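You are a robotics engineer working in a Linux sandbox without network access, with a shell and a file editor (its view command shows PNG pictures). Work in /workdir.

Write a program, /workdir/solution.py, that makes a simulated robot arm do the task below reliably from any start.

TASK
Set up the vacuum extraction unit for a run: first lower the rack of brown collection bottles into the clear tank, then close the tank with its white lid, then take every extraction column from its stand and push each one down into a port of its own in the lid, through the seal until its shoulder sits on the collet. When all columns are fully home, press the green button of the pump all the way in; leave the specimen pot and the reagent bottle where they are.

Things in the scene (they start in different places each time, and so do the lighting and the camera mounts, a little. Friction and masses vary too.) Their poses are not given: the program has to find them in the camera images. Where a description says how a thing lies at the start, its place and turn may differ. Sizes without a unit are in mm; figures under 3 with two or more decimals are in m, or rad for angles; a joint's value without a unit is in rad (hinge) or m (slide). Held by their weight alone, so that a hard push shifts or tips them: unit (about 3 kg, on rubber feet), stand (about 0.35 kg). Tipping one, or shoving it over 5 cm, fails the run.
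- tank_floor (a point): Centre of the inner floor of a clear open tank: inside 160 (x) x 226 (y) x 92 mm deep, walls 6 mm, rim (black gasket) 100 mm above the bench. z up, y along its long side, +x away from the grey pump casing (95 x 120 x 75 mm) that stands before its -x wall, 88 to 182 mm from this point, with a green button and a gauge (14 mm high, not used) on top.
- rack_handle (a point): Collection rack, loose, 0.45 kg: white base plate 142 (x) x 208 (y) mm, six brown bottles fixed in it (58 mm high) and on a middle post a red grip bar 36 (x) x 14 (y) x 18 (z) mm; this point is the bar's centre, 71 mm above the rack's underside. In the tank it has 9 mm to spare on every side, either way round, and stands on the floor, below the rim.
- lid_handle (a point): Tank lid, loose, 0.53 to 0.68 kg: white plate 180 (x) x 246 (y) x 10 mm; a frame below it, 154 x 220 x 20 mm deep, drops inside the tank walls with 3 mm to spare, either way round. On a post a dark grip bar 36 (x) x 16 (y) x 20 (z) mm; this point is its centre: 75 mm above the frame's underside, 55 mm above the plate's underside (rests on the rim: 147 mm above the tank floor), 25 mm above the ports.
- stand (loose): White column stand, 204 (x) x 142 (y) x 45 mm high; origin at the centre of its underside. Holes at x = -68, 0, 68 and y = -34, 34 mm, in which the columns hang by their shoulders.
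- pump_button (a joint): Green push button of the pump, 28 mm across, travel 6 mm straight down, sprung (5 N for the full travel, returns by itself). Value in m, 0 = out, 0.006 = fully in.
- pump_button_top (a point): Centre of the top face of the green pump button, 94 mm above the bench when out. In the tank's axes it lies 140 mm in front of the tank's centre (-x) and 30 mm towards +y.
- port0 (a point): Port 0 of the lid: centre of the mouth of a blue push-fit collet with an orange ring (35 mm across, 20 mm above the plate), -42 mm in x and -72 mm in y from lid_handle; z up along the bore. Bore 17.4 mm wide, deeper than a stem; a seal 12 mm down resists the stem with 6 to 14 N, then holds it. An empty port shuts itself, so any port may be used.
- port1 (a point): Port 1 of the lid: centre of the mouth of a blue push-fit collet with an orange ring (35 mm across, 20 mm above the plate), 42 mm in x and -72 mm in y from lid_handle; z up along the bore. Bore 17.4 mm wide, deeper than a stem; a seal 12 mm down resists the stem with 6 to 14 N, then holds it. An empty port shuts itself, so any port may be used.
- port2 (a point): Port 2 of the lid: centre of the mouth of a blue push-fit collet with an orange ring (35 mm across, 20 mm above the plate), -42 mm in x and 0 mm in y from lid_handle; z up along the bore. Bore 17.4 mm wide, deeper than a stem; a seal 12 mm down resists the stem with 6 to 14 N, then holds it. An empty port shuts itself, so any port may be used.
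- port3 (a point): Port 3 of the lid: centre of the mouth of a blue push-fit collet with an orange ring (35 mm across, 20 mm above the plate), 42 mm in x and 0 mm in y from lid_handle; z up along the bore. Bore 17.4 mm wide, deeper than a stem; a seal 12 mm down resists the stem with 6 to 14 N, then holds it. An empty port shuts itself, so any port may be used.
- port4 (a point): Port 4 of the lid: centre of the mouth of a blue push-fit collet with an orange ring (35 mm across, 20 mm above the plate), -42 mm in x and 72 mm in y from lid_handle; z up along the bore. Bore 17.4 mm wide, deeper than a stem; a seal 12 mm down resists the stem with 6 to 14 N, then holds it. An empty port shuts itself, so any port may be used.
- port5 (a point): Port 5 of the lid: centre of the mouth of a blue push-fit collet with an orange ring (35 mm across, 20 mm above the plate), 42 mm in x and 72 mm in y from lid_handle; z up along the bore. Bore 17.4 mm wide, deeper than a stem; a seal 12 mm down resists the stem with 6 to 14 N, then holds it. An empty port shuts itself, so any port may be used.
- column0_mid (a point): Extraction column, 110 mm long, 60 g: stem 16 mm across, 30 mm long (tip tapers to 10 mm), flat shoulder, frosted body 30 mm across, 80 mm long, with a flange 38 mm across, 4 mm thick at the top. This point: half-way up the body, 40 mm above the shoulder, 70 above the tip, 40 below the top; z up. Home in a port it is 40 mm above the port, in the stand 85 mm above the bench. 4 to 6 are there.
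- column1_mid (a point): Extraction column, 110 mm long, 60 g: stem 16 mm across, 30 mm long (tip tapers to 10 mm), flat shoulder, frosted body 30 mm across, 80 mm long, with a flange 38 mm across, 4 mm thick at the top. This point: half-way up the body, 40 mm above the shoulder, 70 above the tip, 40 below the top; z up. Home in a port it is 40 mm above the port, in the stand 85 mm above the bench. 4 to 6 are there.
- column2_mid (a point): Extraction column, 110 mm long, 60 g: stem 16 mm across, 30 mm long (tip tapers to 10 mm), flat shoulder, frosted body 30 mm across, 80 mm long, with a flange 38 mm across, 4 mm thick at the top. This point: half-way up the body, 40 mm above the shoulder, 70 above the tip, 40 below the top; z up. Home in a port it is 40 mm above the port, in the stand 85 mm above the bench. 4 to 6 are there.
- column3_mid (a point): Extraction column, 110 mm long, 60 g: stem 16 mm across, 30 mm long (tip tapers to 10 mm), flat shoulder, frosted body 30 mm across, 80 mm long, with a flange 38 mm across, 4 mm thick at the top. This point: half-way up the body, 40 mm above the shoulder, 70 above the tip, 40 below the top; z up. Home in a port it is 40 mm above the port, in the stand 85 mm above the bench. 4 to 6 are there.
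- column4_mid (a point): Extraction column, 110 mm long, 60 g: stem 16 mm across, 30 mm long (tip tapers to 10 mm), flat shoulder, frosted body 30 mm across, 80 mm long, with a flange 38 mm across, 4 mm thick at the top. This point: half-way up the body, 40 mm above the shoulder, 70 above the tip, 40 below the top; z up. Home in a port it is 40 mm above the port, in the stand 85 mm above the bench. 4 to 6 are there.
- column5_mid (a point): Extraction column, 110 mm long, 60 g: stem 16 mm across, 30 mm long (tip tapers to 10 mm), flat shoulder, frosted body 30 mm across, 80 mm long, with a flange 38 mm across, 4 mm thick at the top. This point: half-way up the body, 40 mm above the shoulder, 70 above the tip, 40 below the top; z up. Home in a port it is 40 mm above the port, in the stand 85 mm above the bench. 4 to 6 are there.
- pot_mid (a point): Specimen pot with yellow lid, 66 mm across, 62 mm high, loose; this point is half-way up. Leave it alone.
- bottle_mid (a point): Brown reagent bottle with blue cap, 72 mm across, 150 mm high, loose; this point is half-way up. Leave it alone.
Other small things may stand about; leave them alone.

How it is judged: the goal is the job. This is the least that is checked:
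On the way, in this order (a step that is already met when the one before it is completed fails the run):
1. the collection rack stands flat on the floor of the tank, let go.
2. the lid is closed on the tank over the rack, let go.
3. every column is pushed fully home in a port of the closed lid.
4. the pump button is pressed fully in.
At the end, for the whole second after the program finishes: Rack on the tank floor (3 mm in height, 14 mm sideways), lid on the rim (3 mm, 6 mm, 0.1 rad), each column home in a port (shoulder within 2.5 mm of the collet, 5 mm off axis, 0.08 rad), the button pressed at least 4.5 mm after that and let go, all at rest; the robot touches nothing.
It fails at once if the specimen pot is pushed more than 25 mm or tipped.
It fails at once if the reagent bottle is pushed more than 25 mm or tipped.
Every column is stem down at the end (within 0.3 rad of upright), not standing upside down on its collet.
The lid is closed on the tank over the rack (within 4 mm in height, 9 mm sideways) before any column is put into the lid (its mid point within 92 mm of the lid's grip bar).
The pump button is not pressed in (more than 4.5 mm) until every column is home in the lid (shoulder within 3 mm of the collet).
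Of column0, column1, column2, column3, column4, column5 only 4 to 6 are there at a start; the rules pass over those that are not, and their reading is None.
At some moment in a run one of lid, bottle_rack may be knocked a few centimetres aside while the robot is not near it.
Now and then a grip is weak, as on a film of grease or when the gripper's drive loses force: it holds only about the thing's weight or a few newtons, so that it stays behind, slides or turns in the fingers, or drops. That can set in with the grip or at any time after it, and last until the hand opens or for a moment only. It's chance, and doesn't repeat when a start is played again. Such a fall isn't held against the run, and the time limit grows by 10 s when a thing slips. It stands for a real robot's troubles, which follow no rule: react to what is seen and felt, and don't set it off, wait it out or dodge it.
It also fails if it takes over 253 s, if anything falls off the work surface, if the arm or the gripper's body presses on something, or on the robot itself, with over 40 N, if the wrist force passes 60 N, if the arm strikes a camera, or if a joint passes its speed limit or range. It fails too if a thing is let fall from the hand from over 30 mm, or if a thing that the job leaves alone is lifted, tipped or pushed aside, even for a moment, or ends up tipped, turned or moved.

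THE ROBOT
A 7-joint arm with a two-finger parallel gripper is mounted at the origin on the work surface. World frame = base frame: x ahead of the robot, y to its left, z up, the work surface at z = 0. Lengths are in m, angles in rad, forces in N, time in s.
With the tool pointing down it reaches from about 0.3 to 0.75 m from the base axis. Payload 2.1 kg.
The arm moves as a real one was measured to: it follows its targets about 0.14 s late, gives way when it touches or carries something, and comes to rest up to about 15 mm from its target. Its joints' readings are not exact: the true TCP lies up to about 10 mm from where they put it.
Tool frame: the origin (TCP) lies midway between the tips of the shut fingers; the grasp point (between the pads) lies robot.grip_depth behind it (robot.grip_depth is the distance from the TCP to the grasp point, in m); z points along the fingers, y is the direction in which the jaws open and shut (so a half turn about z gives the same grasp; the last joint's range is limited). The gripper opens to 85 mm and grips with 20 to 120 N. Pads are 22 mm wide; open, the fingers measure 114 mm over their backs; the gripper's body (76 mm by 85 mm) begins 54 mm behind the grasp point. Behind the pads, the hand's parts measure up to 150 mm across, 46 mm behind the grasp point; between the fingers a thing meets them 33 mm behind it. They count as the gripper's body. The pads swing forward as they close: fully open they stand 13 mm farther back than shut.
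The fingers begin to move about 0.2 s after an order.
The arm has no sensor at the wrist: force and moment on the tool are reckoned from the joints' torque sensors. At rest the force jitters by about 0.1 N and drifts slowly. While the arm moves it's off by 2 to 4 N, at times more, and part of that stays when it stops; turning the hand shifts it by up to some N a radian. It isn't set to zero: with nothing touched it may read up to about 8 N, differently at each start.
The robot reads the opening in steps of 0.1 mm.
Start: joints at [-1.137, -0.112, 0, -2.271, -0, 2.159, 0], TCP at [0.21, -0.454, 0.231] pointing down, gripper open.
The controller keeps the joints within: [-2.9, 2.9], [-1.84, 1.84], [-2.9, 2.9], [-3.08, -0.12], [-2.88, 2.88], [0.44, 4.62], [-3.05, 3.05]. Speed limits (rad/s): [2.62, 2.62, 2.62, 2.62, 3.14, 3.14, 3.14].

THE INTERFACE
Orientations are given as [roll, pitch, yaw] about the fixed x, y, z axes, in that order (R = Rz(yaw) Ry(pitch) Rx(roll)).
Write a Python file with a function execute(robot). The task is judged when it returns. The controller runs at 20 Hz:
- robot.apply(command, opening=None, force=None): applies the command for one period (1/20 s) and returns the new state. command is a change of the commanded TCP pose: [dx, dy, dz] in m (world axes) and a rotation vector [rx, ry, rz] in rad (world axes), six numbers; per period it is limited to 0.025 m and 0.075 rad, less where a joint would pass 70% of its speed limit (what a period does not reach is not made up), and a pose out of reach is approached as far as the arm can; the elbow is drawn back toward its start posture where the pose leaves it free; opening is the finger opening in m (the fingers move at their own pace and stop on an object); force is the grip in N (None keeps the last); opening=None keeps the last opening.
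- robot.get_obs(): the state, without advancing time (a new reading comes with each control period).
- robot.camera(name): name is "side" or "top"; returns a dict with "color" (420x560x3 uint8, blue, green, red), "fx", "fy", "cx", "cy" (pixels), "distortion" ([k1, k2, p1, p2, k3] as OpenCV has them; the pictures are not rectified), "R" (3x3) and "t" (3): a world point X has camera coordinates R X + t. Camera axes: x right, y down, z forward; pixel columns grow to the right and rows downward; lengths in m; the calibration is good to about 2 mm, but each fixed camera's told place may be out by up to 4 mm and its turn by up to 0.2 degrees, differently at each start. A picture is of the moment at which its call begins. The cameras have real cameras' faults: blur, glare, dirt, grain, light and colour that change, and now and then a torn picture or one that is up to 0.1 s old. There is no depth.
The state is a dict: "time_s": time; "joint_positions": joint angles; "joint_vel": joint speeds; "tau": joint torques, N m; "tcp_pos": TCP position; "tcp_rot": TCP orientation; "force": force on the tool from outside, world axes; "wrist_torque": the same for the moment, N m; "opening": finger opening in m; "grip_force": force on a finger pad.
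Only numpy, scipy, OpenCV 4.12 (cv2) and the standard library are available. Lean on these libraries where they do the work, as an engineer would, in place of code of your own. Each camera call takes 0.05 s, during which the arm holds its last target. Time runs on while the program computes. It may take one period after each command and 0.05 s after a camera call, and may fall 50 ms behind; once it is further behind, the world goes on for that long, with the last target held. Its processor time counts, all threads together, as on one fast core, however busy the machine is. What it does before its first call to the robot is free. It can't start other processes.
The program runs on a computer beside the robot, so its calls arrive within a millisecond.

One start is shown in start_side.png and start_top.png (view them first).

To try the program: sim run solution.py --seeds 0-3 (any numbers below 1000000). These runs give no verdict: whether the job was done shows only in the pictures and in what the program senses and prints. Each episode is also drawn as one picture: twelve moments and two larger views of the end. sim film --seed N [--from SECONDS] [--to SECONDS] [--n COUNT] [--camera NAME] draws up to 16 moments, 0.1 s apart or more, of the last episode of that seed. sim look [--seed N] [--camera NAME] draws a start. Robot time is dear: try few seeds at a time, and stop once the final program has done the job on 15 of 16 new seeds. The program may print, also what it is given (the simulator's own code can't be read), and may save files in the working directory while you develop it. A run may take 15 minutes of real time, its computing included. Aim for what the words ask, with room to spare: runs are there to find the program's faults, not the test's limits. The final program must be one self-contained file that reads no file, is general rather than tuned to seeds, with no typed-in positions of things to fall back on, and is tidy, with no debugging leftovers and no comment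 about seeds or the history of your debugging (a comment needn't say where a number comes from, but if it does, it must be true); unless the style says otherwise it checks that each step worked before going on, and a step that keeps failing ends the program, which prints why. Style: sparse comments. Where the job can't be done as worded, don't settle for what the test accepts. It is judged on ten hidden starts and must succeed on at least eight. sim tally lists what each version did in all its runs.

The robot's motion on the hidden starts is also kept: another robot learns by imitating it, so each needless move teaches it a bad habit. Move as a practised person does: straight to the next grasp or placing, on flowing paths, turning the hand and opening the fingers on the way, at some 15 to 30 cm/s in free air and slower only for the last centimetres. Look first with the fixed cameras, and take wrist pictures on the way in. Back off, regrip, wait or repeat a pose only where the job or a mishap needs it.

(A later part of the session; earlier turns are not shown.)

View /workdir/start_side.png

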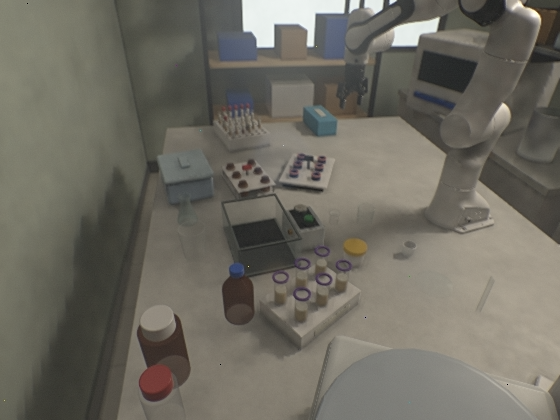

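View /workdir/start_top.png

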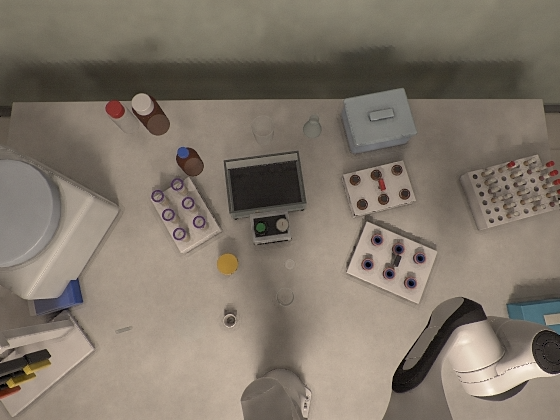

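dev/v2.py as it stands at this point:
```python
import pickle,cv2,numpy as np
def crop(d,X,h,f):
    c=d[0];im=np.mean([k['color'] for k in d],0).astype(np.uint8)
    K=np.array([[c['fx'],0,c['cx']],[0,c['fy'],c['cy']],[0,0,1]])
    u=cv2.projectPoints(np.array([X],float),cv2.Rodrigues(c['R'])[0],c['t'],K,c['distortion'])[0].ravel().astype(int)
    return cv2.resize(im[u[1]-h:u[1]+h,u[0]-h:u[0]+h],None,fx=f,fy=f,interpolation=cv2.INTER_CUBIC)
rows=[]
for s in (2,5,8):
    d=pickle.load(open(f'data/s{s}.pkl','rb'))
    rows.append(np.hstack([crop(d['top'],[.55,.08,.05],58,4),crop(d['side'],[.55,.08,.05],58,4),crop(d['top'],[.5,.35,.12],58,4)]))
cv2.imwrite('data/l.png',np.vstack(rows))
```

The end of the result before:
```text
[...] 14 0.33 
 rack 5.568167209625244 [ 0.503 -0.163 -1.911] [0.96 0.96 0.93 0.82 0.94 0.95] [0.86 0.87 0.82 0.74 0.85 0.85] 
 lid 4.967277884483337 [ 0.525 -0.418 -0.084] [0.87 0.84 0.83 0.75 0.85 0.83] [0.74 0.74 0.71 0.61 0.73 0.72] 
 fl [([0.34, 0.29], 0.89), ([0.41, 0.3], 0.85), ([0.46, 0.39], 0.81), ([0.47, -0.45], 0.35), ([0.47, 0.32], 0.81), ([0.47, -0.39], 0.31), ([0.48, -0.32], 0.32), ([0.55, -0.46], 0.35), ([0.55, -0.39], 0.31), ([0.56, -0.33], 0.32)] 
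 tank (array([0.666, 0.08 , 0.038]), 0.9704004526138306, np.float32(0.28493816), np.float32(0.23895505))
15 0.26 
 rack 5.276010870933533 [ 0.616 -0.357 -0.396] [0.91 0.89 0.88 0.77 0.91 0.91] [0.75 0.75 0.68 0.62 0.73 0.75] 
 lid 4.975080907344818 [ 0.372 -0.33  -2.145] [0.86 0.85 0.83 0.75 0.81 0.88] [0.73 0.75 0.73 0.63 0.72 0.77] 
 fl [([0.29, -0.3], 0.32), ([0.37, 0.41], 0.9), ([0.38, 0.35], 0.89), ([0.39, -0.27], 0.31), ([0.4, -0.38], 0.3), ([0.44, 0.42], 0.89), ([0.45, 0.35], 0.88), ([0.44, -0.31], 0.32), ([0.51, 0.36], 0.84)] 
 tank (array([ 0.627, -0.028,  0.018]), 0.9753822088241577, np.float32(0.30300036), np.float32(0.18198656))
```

```bash
cd /workdir; cat > dev/e1_body.py <<'E'
import pickle
np.set_printoptions(precision=4,suppress=True,linewidth=200)
def down(y): return rotz(y)@np.diag([1.,-1,-1])
def near(y,ref,per=np.pi): return y+per*np.round((ref-y)/per)
class A:
    def __init__(s,r):
        s.r=r;s.o=r.get_obs();s.cp=s.o['tcp_pos'].copy();s.cR=Rotation.from_euler('xyz',s.o['tcp_rot']).as_matrix()
        s.p=s.cp.copy();s.y=s.o['tcp_rot'][2];s.b=np.zeros(6);s.log=[];s.pics=[];s.op=None;s.f=None
    def step(s):
        R=rot(s.b[3:])@down(s.y);p=s.p+s.b[:3]
        d=np.r_[p-s.cp,Rotation.from_matrix(R@s.cR.T).as_rotvec()]
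        s.o=s.r.apply(d,s.op,s.f);s.cp=p;s.cR=R
        s.log.append((s.o,s.p.copy(),s.y,s.b.copy()))
    def err(s):
        return np.r_[s.p-s.o['tcp_pos'],Rotation.from_matrix(down(s.y)@Rotation.from_euler('xyz',s.o['tcp_rot']).as_matrix().T).as_rotvec()]
    def go(s,p,y=None,v=.2):
        p=np.array(p,float);y=s.y if y is None else y
        n=int(max(np.linalg.norm(p-s.p)/v,abs(y-s.y)/.7,.4)*20);p0,y0=s.p.copy(),s.y
        for k in range(1,n+1):
            u=k/n;u=u*u*(3-2*u);s.p=p0+(p-p0)*u;s.y=y0+(y-y0)*u;s.step()
    def wait(s,n):
        for k in range(n): s.step()
    def settle(s,n=20):
        s.wait(8);e=s.err()
        for k in range(n): s.b+=.2*s.err();s.step()
        print('settle',round(s.o['time_s'],1),e,s.err(),s.o['force'])
    def pic(s,tag):
        s.pics.append((tag,s.r.get_obs(),s.r.camera('top'),s.r.camera('side')))
def execute(robot):
    a=A(robot);a.pic('start')
    v=View('top',a.pics[0][2])
    r=find_grid(v,'bottle',.058)[1];l=find_grid(v,'port',.05)[1];f=[x for x,q in find_flanges(v,.123) if q>.6];k=find_tank(v)[0]
    print(r,l,k,f)
    try:
      for name,o,z,zt in(('rack',r,.071,.079),('lid',l,.075,.155)):
        y=near(o[2],k[2]);a.op=.06
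        a.go([*o[:2],.22],y);a.settle();a.pic(name+'_above')
        a.go([*o[:2],z-.0187+.002]);a.settle();a.pic(name+'_at')
        a.op=0;a.f=80;a.wait(25);a.pic(name+'_grip');print('grip',a.o['opening'],a.o['force'],a.err())
        a.go([*o[:2],.19]);a.settle();a.pic(name+'_up')
        a.go([*(o[:2]+k[:2])/2,.19],(y+k[2])/2);a.settle();a.pic(name+'_mid')
        a.go([*k[:2],.19],k[2]);a.settle();a.pic(name+'_over')
        f0=a.o['force'][2];a.go([*k[:2],.172]);a.settle();a.pic(name+'_low')
        while a.o['force'][2]-f0<12 and a.p[2]>zt-.04:
            a.p[2]-=.002;a.step()
        a.wait(5);print('down',a.o['tcp_pos'],a.p,a.o['force'],a.o['wrist_torque']);a.pic(name+'_down')
        a.op=.05;a.wait(15);a.go([*k[:2],.25]);a.pic(name+'_left')
      c=f[0];y=np.arctan2(*(f[1]-f[0])[1::-1]);y=near(y+np.pi/4,0,np.pi/2);a.op=.06
      a.go([*c[:2],.25],y);a.settle();a.pic('c_above')
      a.go([*c[:2],.125-.027-.0187]);a.settle();a.pic('c_at')
      a.op=0;a.f=40;a.wait(25);a.pic('c_grip');print('grip',a.o['opening'],a.o['force'],a.err())
      a.go([*c[:2],.2]);a.settle();a.pic('c_up')
      P=rotz(k[2])@GRID[4]+[*k[:2],0]
      a.go([*P[:2],.21]);a.settle();a.pic('c_over')
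      a.go([*P[:2],.202]);a.settle();a.pic('c_low');f0=a.o['force'][2]
      while a.o['force'][2]-f0<22 and a.p[2]>.12:
            a.p[2]-=.001;a.step()
      a.wait(5);print('down',a.o['tcp_pos'],a.p,a.o['force'],a.o['wrist_torque']);a.pic('c_down')
    finally:
      pickle.dump((a.log,a.pics),open('data/e1.pkl','wb'))
E
cat dev/per.py dev/e1_body.py > dev/e1.py; time sim run dev/e1.py --seeds 1
```

```text
seed 1: stopped at 44.29 s: the arm or the gripper's body pressed on something with over 40 N (gripper body on column3_c2) (44.29 s, 0.07 s of it while the program computed)
  peaks (forces smoothed over 0.04 s; joint_speed as a share of its limit): {'wrist_N': 13.37, 'joint_speed': 0.5}
  printed:
    [ 0.3827 -0.3368 -1.9601] [ 0.613  -0.3153 -3.1274] [ 0.6489 -0.0429 -0.0616] [array([0.3803, 0.2823, 0.123 ]), array([0.4474, 0.2929, 0.123 ]), array([0.4581, 0.2255, 0.123 ]), array([0.5146, 0.3034, 0.123 ]), array([0.5255, 0.2365, 0.123 ])]
    settle 4.9 [ 0.0059 -0.0037  0.0013 -0.0006 -0.0095  0.0116] [-0.0009  0.0015  0.0007  0.0013 -0.0023 -0.0022] [-1.8426  6.5805 -0.044 ]
    settle 7.2 [-0.0042  0.0002  0.0061 -0.0127  0.0057 -0.0013] [ 0.0011 -0.0015 -0.     -0.002   0.0028 -0.0063] [-2.2921  6.6087 -1.0847]
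    grip 0.012528000000000001 [-1.393   6.3674 -0.1284] [ 0.0017 -0.0016 -0.0008 -0.0006  0.0004 -0.0079]
    settle 10.7 [ 0.0078 -0.0053 -0.002  -0.0018 -0.0095 -0.0074] [-0.0014  0.0026  0.0005  0.0039 -0.0022 -0.0007] [-1.2033  7.6415 -5.0948]
    settle 13.1 [-0.0052  0.0014  0.0025 -0.0025  0.0197  0.0036] [-0.0008  0.0013  0.0013 -0.0002 -0.0035  0.0011] [ 0.9544  5.1473 -4.9603]
    settle 15.6 [ 0.0041  0.0016 -0.0021  0.0054 -0.0032 -0.0016] [-0.0004  0.0019  0.001   0.0059 -0.0037  0.0038] [ 2.1181  2.5703 -5.9169]
    settle 17.5 [-0.0026  0.0001  0.0001  0.001  -0.0101  0.0083] [-0.0001  0.0003 -0.0004  0.0002  0.0019 -0.0008] [ 2.8279  3.0554 -4.5247]
    down [ 0.6418 -0.0429  0.1565] [ 0.6489 -0.0429  0.13  ] [-1.4854  1.8258  7.81  ] [0.2164 1.1872 0.2249]
    settle 23.2 [ 0.008  -0.0013 -0.0132  0.0087  0.0214 -0.0005] [-0.0054  0.0028  0.0026 -0.0043  0.0023 -0.0046] [ 1.6992  3.4369 -0.6879]
    settle 25.5 [ 0.0014 -0.0016  0.0005 -0.0121 -0.012  -0.0039] [-0.0005  0.0002  0.0019 -0.0021  0.0008  0.0014] [ 2.2102  3.4356 -0.6965]
    grip 0.014616 [ 1.2549  0.4128 -0.8477] [ 0.0002  0.0064 -0.0011  0.0104  0.006   0.0028]
    settle 29.0 [ 0.0038 -0.0043  0.0039 -0.0021  0.006  -0.0028] [-0.0006  0.0008  0.0016 -0.0012 -0.0035  0.0005] [ 2.7286  3.6744 -6.8843]
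    settle 31.1 [-0.008   0.0024  0.0044 -0.0035 -0.0224  0.0018] [ 0.0053 -0.0004 -0.0027  0.0047  0.0007  0.0025] [ 2.729   2.5757 -6.3341]
    settle 33.3 [ 0.0007 -0.0052  0.0001 -0.0056  0.0013 -0.0069] [ 0.0011  0.0004  0.0002 -0.0019  0.0009  0.001 ] [ 1.3355  2.7432 -5.6815]
    settle 35.2 [ 0.0005  0.0003 -0.0017  0.0015 -0.0039  0.    ] [ 0.0004  0.0006  0.0004  0.0041 -0.0003 -0.0002] [ 2.3974  2.7781 -5.4202]
    down [ 0.6517 -0.044   0.1587] [ 0.6489 -0.0429  0.136 ] [1.5127 1.3824 4.4728] [1.0439 0.2899 0.3946]
    settle 41.4 [-0.0089  0.0019 -0.0068  0.0301  0.0099 -0.0165] [ 0.0019  0.0005 -0.0008 -0.0073  0.0016  0.0027] [1.2142 0.3546 0.0297]
    settle 43.8 [ 0.009  -0.0001  0.0013 -0.0271 -0.0126  0.0131] [ 0.0001  0.0005  0.0012  0.0038 -0.0022 -0.0005] [ 2.2511 -0.6041 -1.1629]
seed 1 drawn, picture: /workdir/pics/film_17_1.png
1 run

real	1m28.391s
user	0m0.047s
sys	0m0.004s
```

View /workdir/pics/film_17_1.png

```bash
cd /workdir; ls data/e1.pkl; python3 -c "import matplotlib; print(matplotlib.__version__)"; cat > dev/sheet.py <<'E'
import pickle,cv2,numpy as np,sys
log,pics=pickle.load(open(sys.argv[1],'rb'))
def crop(c,X,h,f):
    K=np.array([[c['fx'],0,c['cx']],[0,c['fy'],c['cy']],[0,0,1]])
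    u=cv2.projectPoints(np.array([X],float),cv2.Rodrigues(c['R'])[0],c['t'],K,c['distortion'])[0].ravel()
    return cv2.warpAffine(c['color'],np.array([[1/f,0,u[0]-h],[0,1/f,u[1]-h]]),(int(2*h*f),)*2,flags=cv2.INTER_CUBIC|cv2.WARP_INVERSE_MAP)
T=[]
for tag,o,t,s in pics:
    if tag in sys.argv[2:]:
        im=np.hstack([crop(t,o['tcp_pos'],70,2.5),crop(s,o['tcp_pos'],70,2.5)]);cv2.putText(im,tag,(5,20),0,.7,(0,255,255),2);T.append(im)
if len(T)%2:T.append(T[0]*0)
cv2.imwrite('data/l.png',np.vstack([np.hstack(T[i:i+2]) for i in range(0,len(T),2)]))
E
python3 dev/sheet.py data/e1.pkl rack_grip rack_mid rack_low rack_down lid_grip lid_mid lid_low c_at
```

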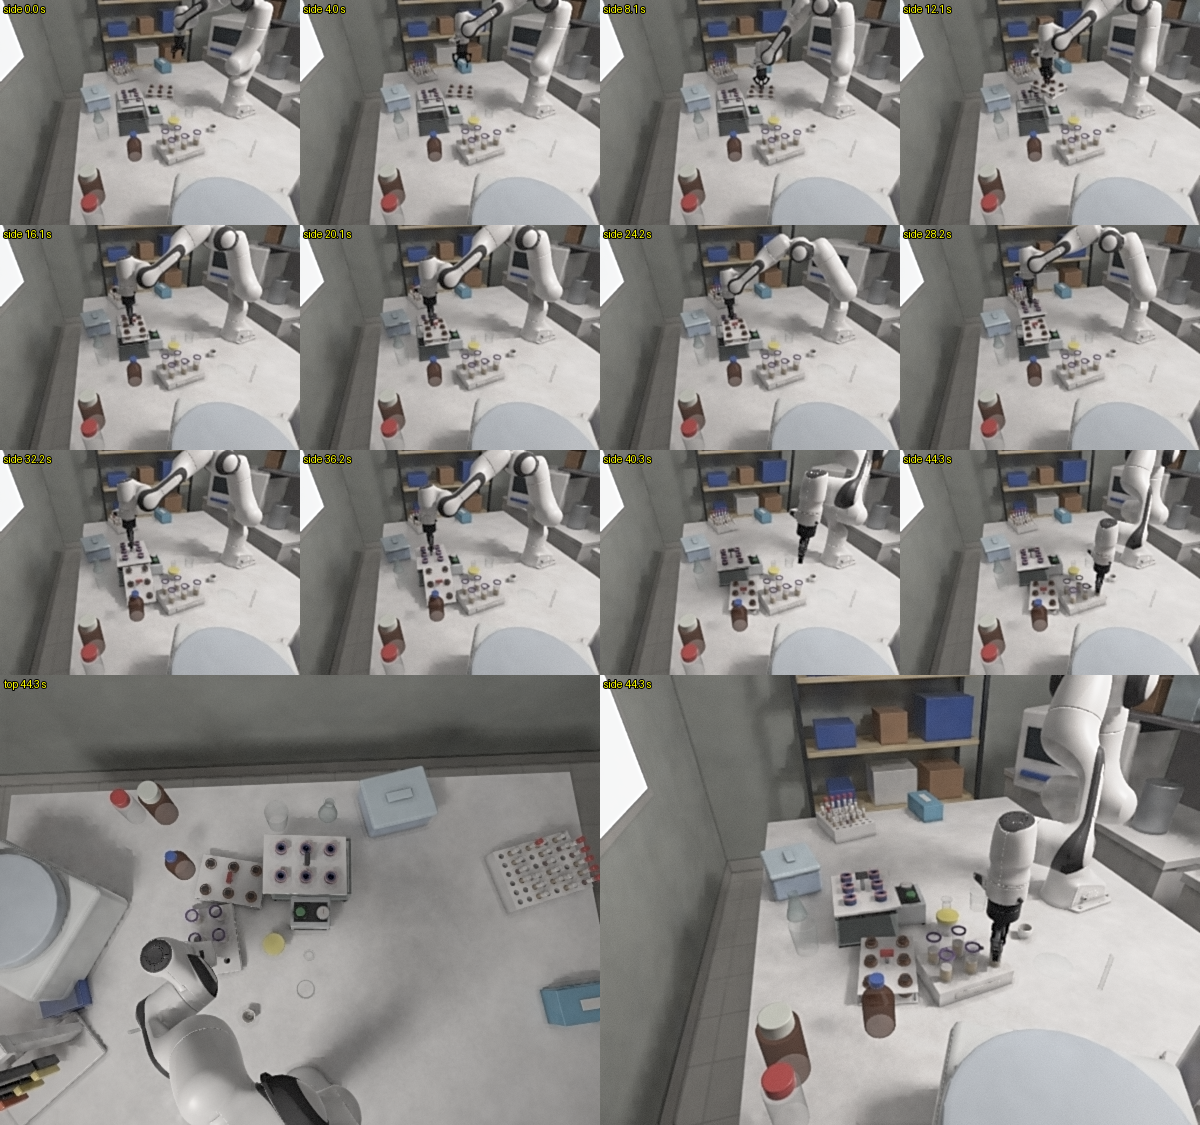

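```text
data/e1.pkl
Traceback (most recent call last):
  File "<string>", line 1, in <module>
    import matplotlib; print(matplotlib.__version__)
    ^^^^^^^^^^^^^^^^^
ModuleNotFoundError: No module named 'matplotlib'
```

View /workdir/data/l.png

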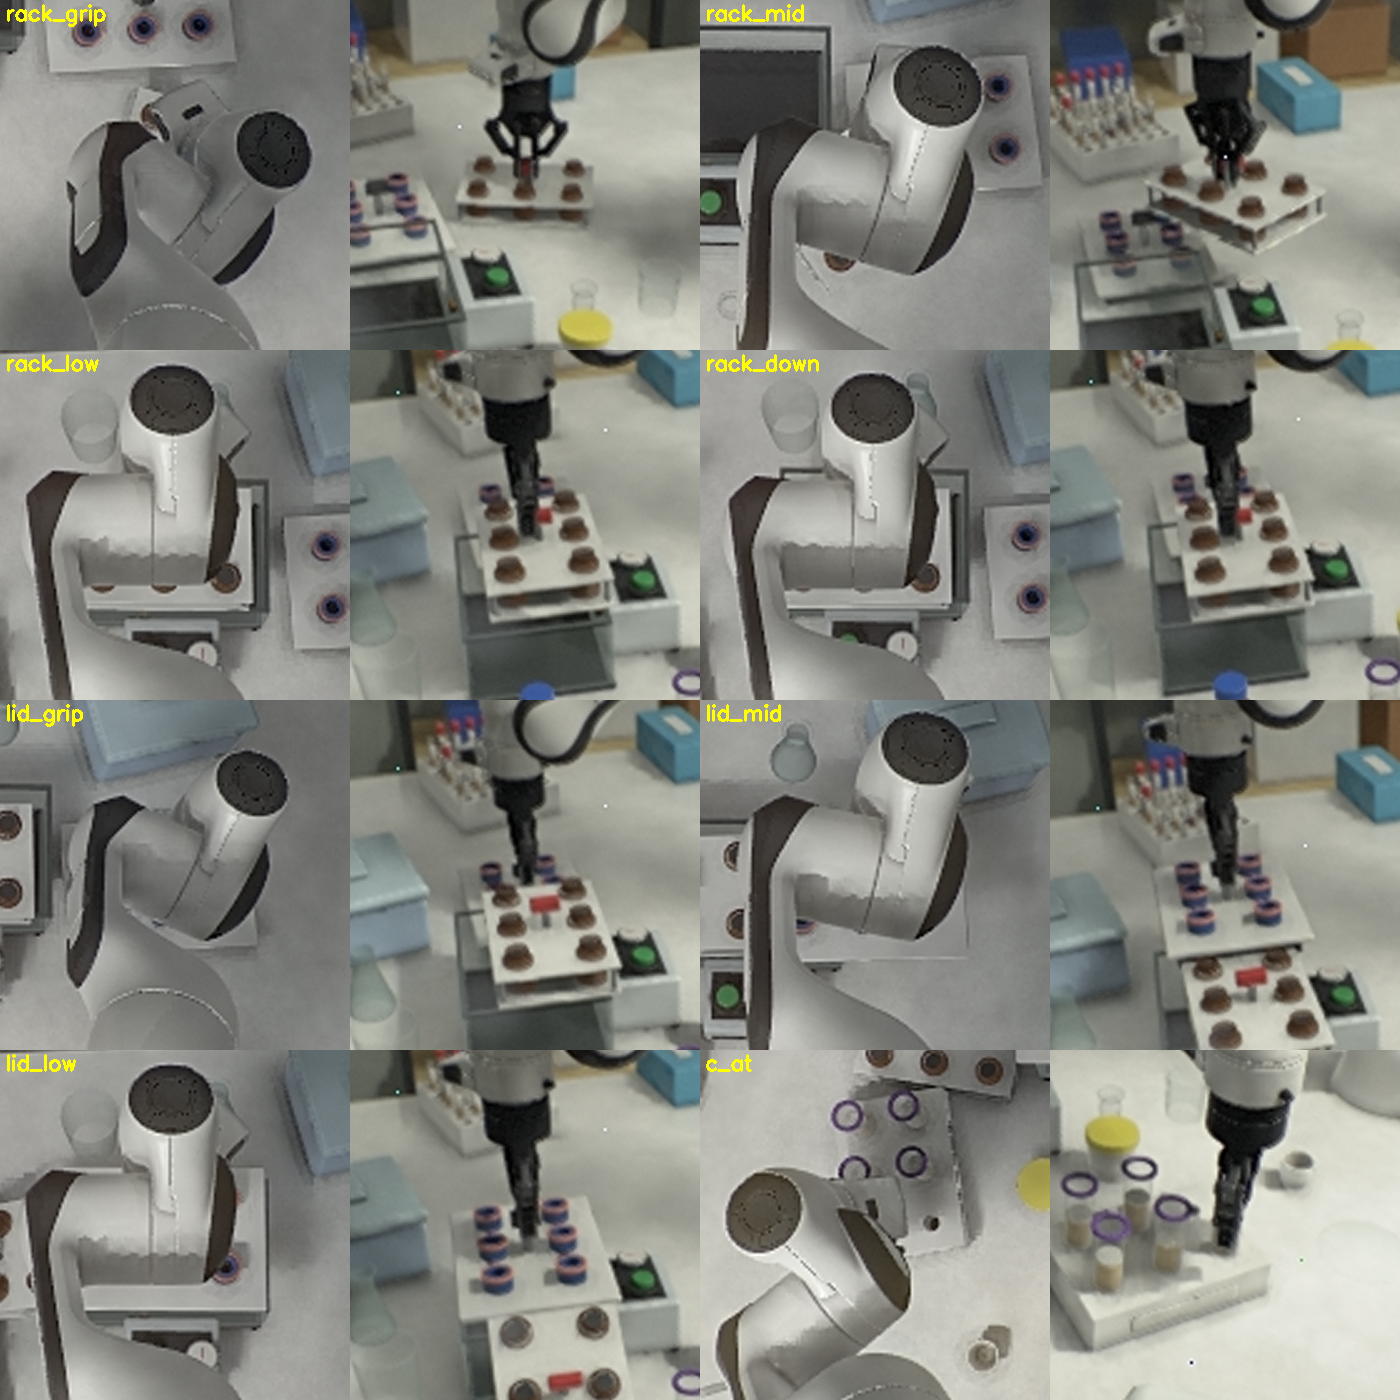

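```bash
cd /workdir; cat >> dev/per.py <<'E'


DH = [(0, .333, 0), (0, 0, -1), (0, .316, 1), (.0825, 0, 1), (-.0825, .384, -1), (0, 0, 1), (.088, 0, 1)]


def frames(q):
    T, out = np.eye(4), []
    for (a, d, twist), angle in zip(DH, q):
        c, s, ca = np.cos(angle), np.sin(angle), 1 - abs(twist)
        T = T @ np.array([[c, -s, 0, a], [s * ca, c * ca, -twist, -twist * d], [s * twist, c * twist, ca, ca * d], [0, 0, 0, 1]])
        out.append(T)
    return np.array(out)
E
cat > dev/plot.py <<'E'
import cv2,numpy as np
def plot(t,panels,fn='data/l.png',W=1500,H=200):
    out=[];cols=[(0,0,220),(0,160,0),(220,0,0),(0,160,200),(200,0,200),(160,160,0),(0,0,0)]
    t=np.asarray(t)
    for name,Y in panels:
        Y=np.asarray(Y).reshape(len(t),-1);im=np.full((H,W,3),255,np.uint8);lo,hi=np.nanmin(Y),np.nanmax(Y)+1e-9
        st=10**np.floor(np.log10((hi-lo)/2));st*=2 if (hi-lo)/st>10 else 1
        fy=lambda y:H-8-(y-lo)/(hi-lo)*(H-16);fx=lambda x:45+(x-t[0])/(t[-1]-t[0])*(W-50)
        for g in np.arange(np.ceil(lo/st),hi/st)*st:
            cv2.line(im,(45,int(fy(g))),(W,int(fy(g))),(225,)*3);cv2.putText(im,'%g'%round(g,5),(0,int(fy(g))+4),0,.35,(0,0,0))
        for g in np.arange(np.ceil(t[0]),t[-1],max(1,int((t[-1]-t[0])/30))):
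            cv2.line(im,(int(fx(g)),0),(int(fx(g)),H),(225,)*3);cv2.putText(im,'%g'%g,(int(fx(g)),H-2),0,.35,(0,0,0))
        for k in range(Y.shape[1]): cv2.polylines(im,[np.int32(np.c_[fx(t),fy(Y[:,k])]*8)],False,cols[k%7],1,cv2.LINE_AA,3)
        cv2.putText(im,name,(50,14),0,.5,(0,0,0));im[-1]=0;out.append(im)
    cv2.imwrite(fn,np.vstack(out))
E
cat > dev/t2.py <<'E'
import pickle
exec(open('dev/per.py').read());exec(open('dev/plot.py').read())
np.set_printoptions(precision=4,suppress=True,linewidth=200)
log,pics=pickle.load(open('data/e1.pkl','rb'))
for o,*_ in log[::200]:
    F=frames(o['joint_positions'])[-1]
    print(F[:3,:3].T@(o['tcp_pos']-F[:3,3]),Rotation.from_matrix(F[:3,:3].T@Rotation.from_euler('xyz',o['tcp_rot']).as_matrix()).as_rotvec())
log=log[:520]
t=np.array([l[0]['time_s'] for l in log]);g=lambda k:np.array([l[0][k] for l in log])
ref=np.array([l[1] for l in log]);b=np.array([l[3] for l in log]);cmd=ref+b[:,:3]
y=np.array([l[2] for l in log])
er=np.array([Rotation.from_matrix(Rotation.from_euler('xyz',l[0]['tcp_rot']).as_matrix()@(rotz(l[2])@np.diag([1,-1,-1])).T).as_rotvec() for l in log])
plot(t,[('pos',g('tcp_pos')),('meas-cmd(-2.5 steps)',1e3*(g('tcp_pos')-(np.roll(cmd,2,0)+np.roll(cmd,2,0))/2)),('meas-ref',1e3*(g('tcp_pos')-np.roll(ref,2,0))),('b',b[:,:3]*1e3),('rot',er[:,:2]),('f',g('force')),('open',g('opening'))])
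E
python3 dev/t2.py
```

View /workdir/data/l.png

```text
[ 0.     -0.      0.2804] [ 0. -0. -0.]
[0.     0.     0.2804] [-0.  0.  0.]
[ 0.     -0.      0.2804] [0. 0. 0.]
[-0.     -0.      0.2804] [0. 0. 0.]
[-0.     -0.      0.2804] [ 0. -0.  0.]
```

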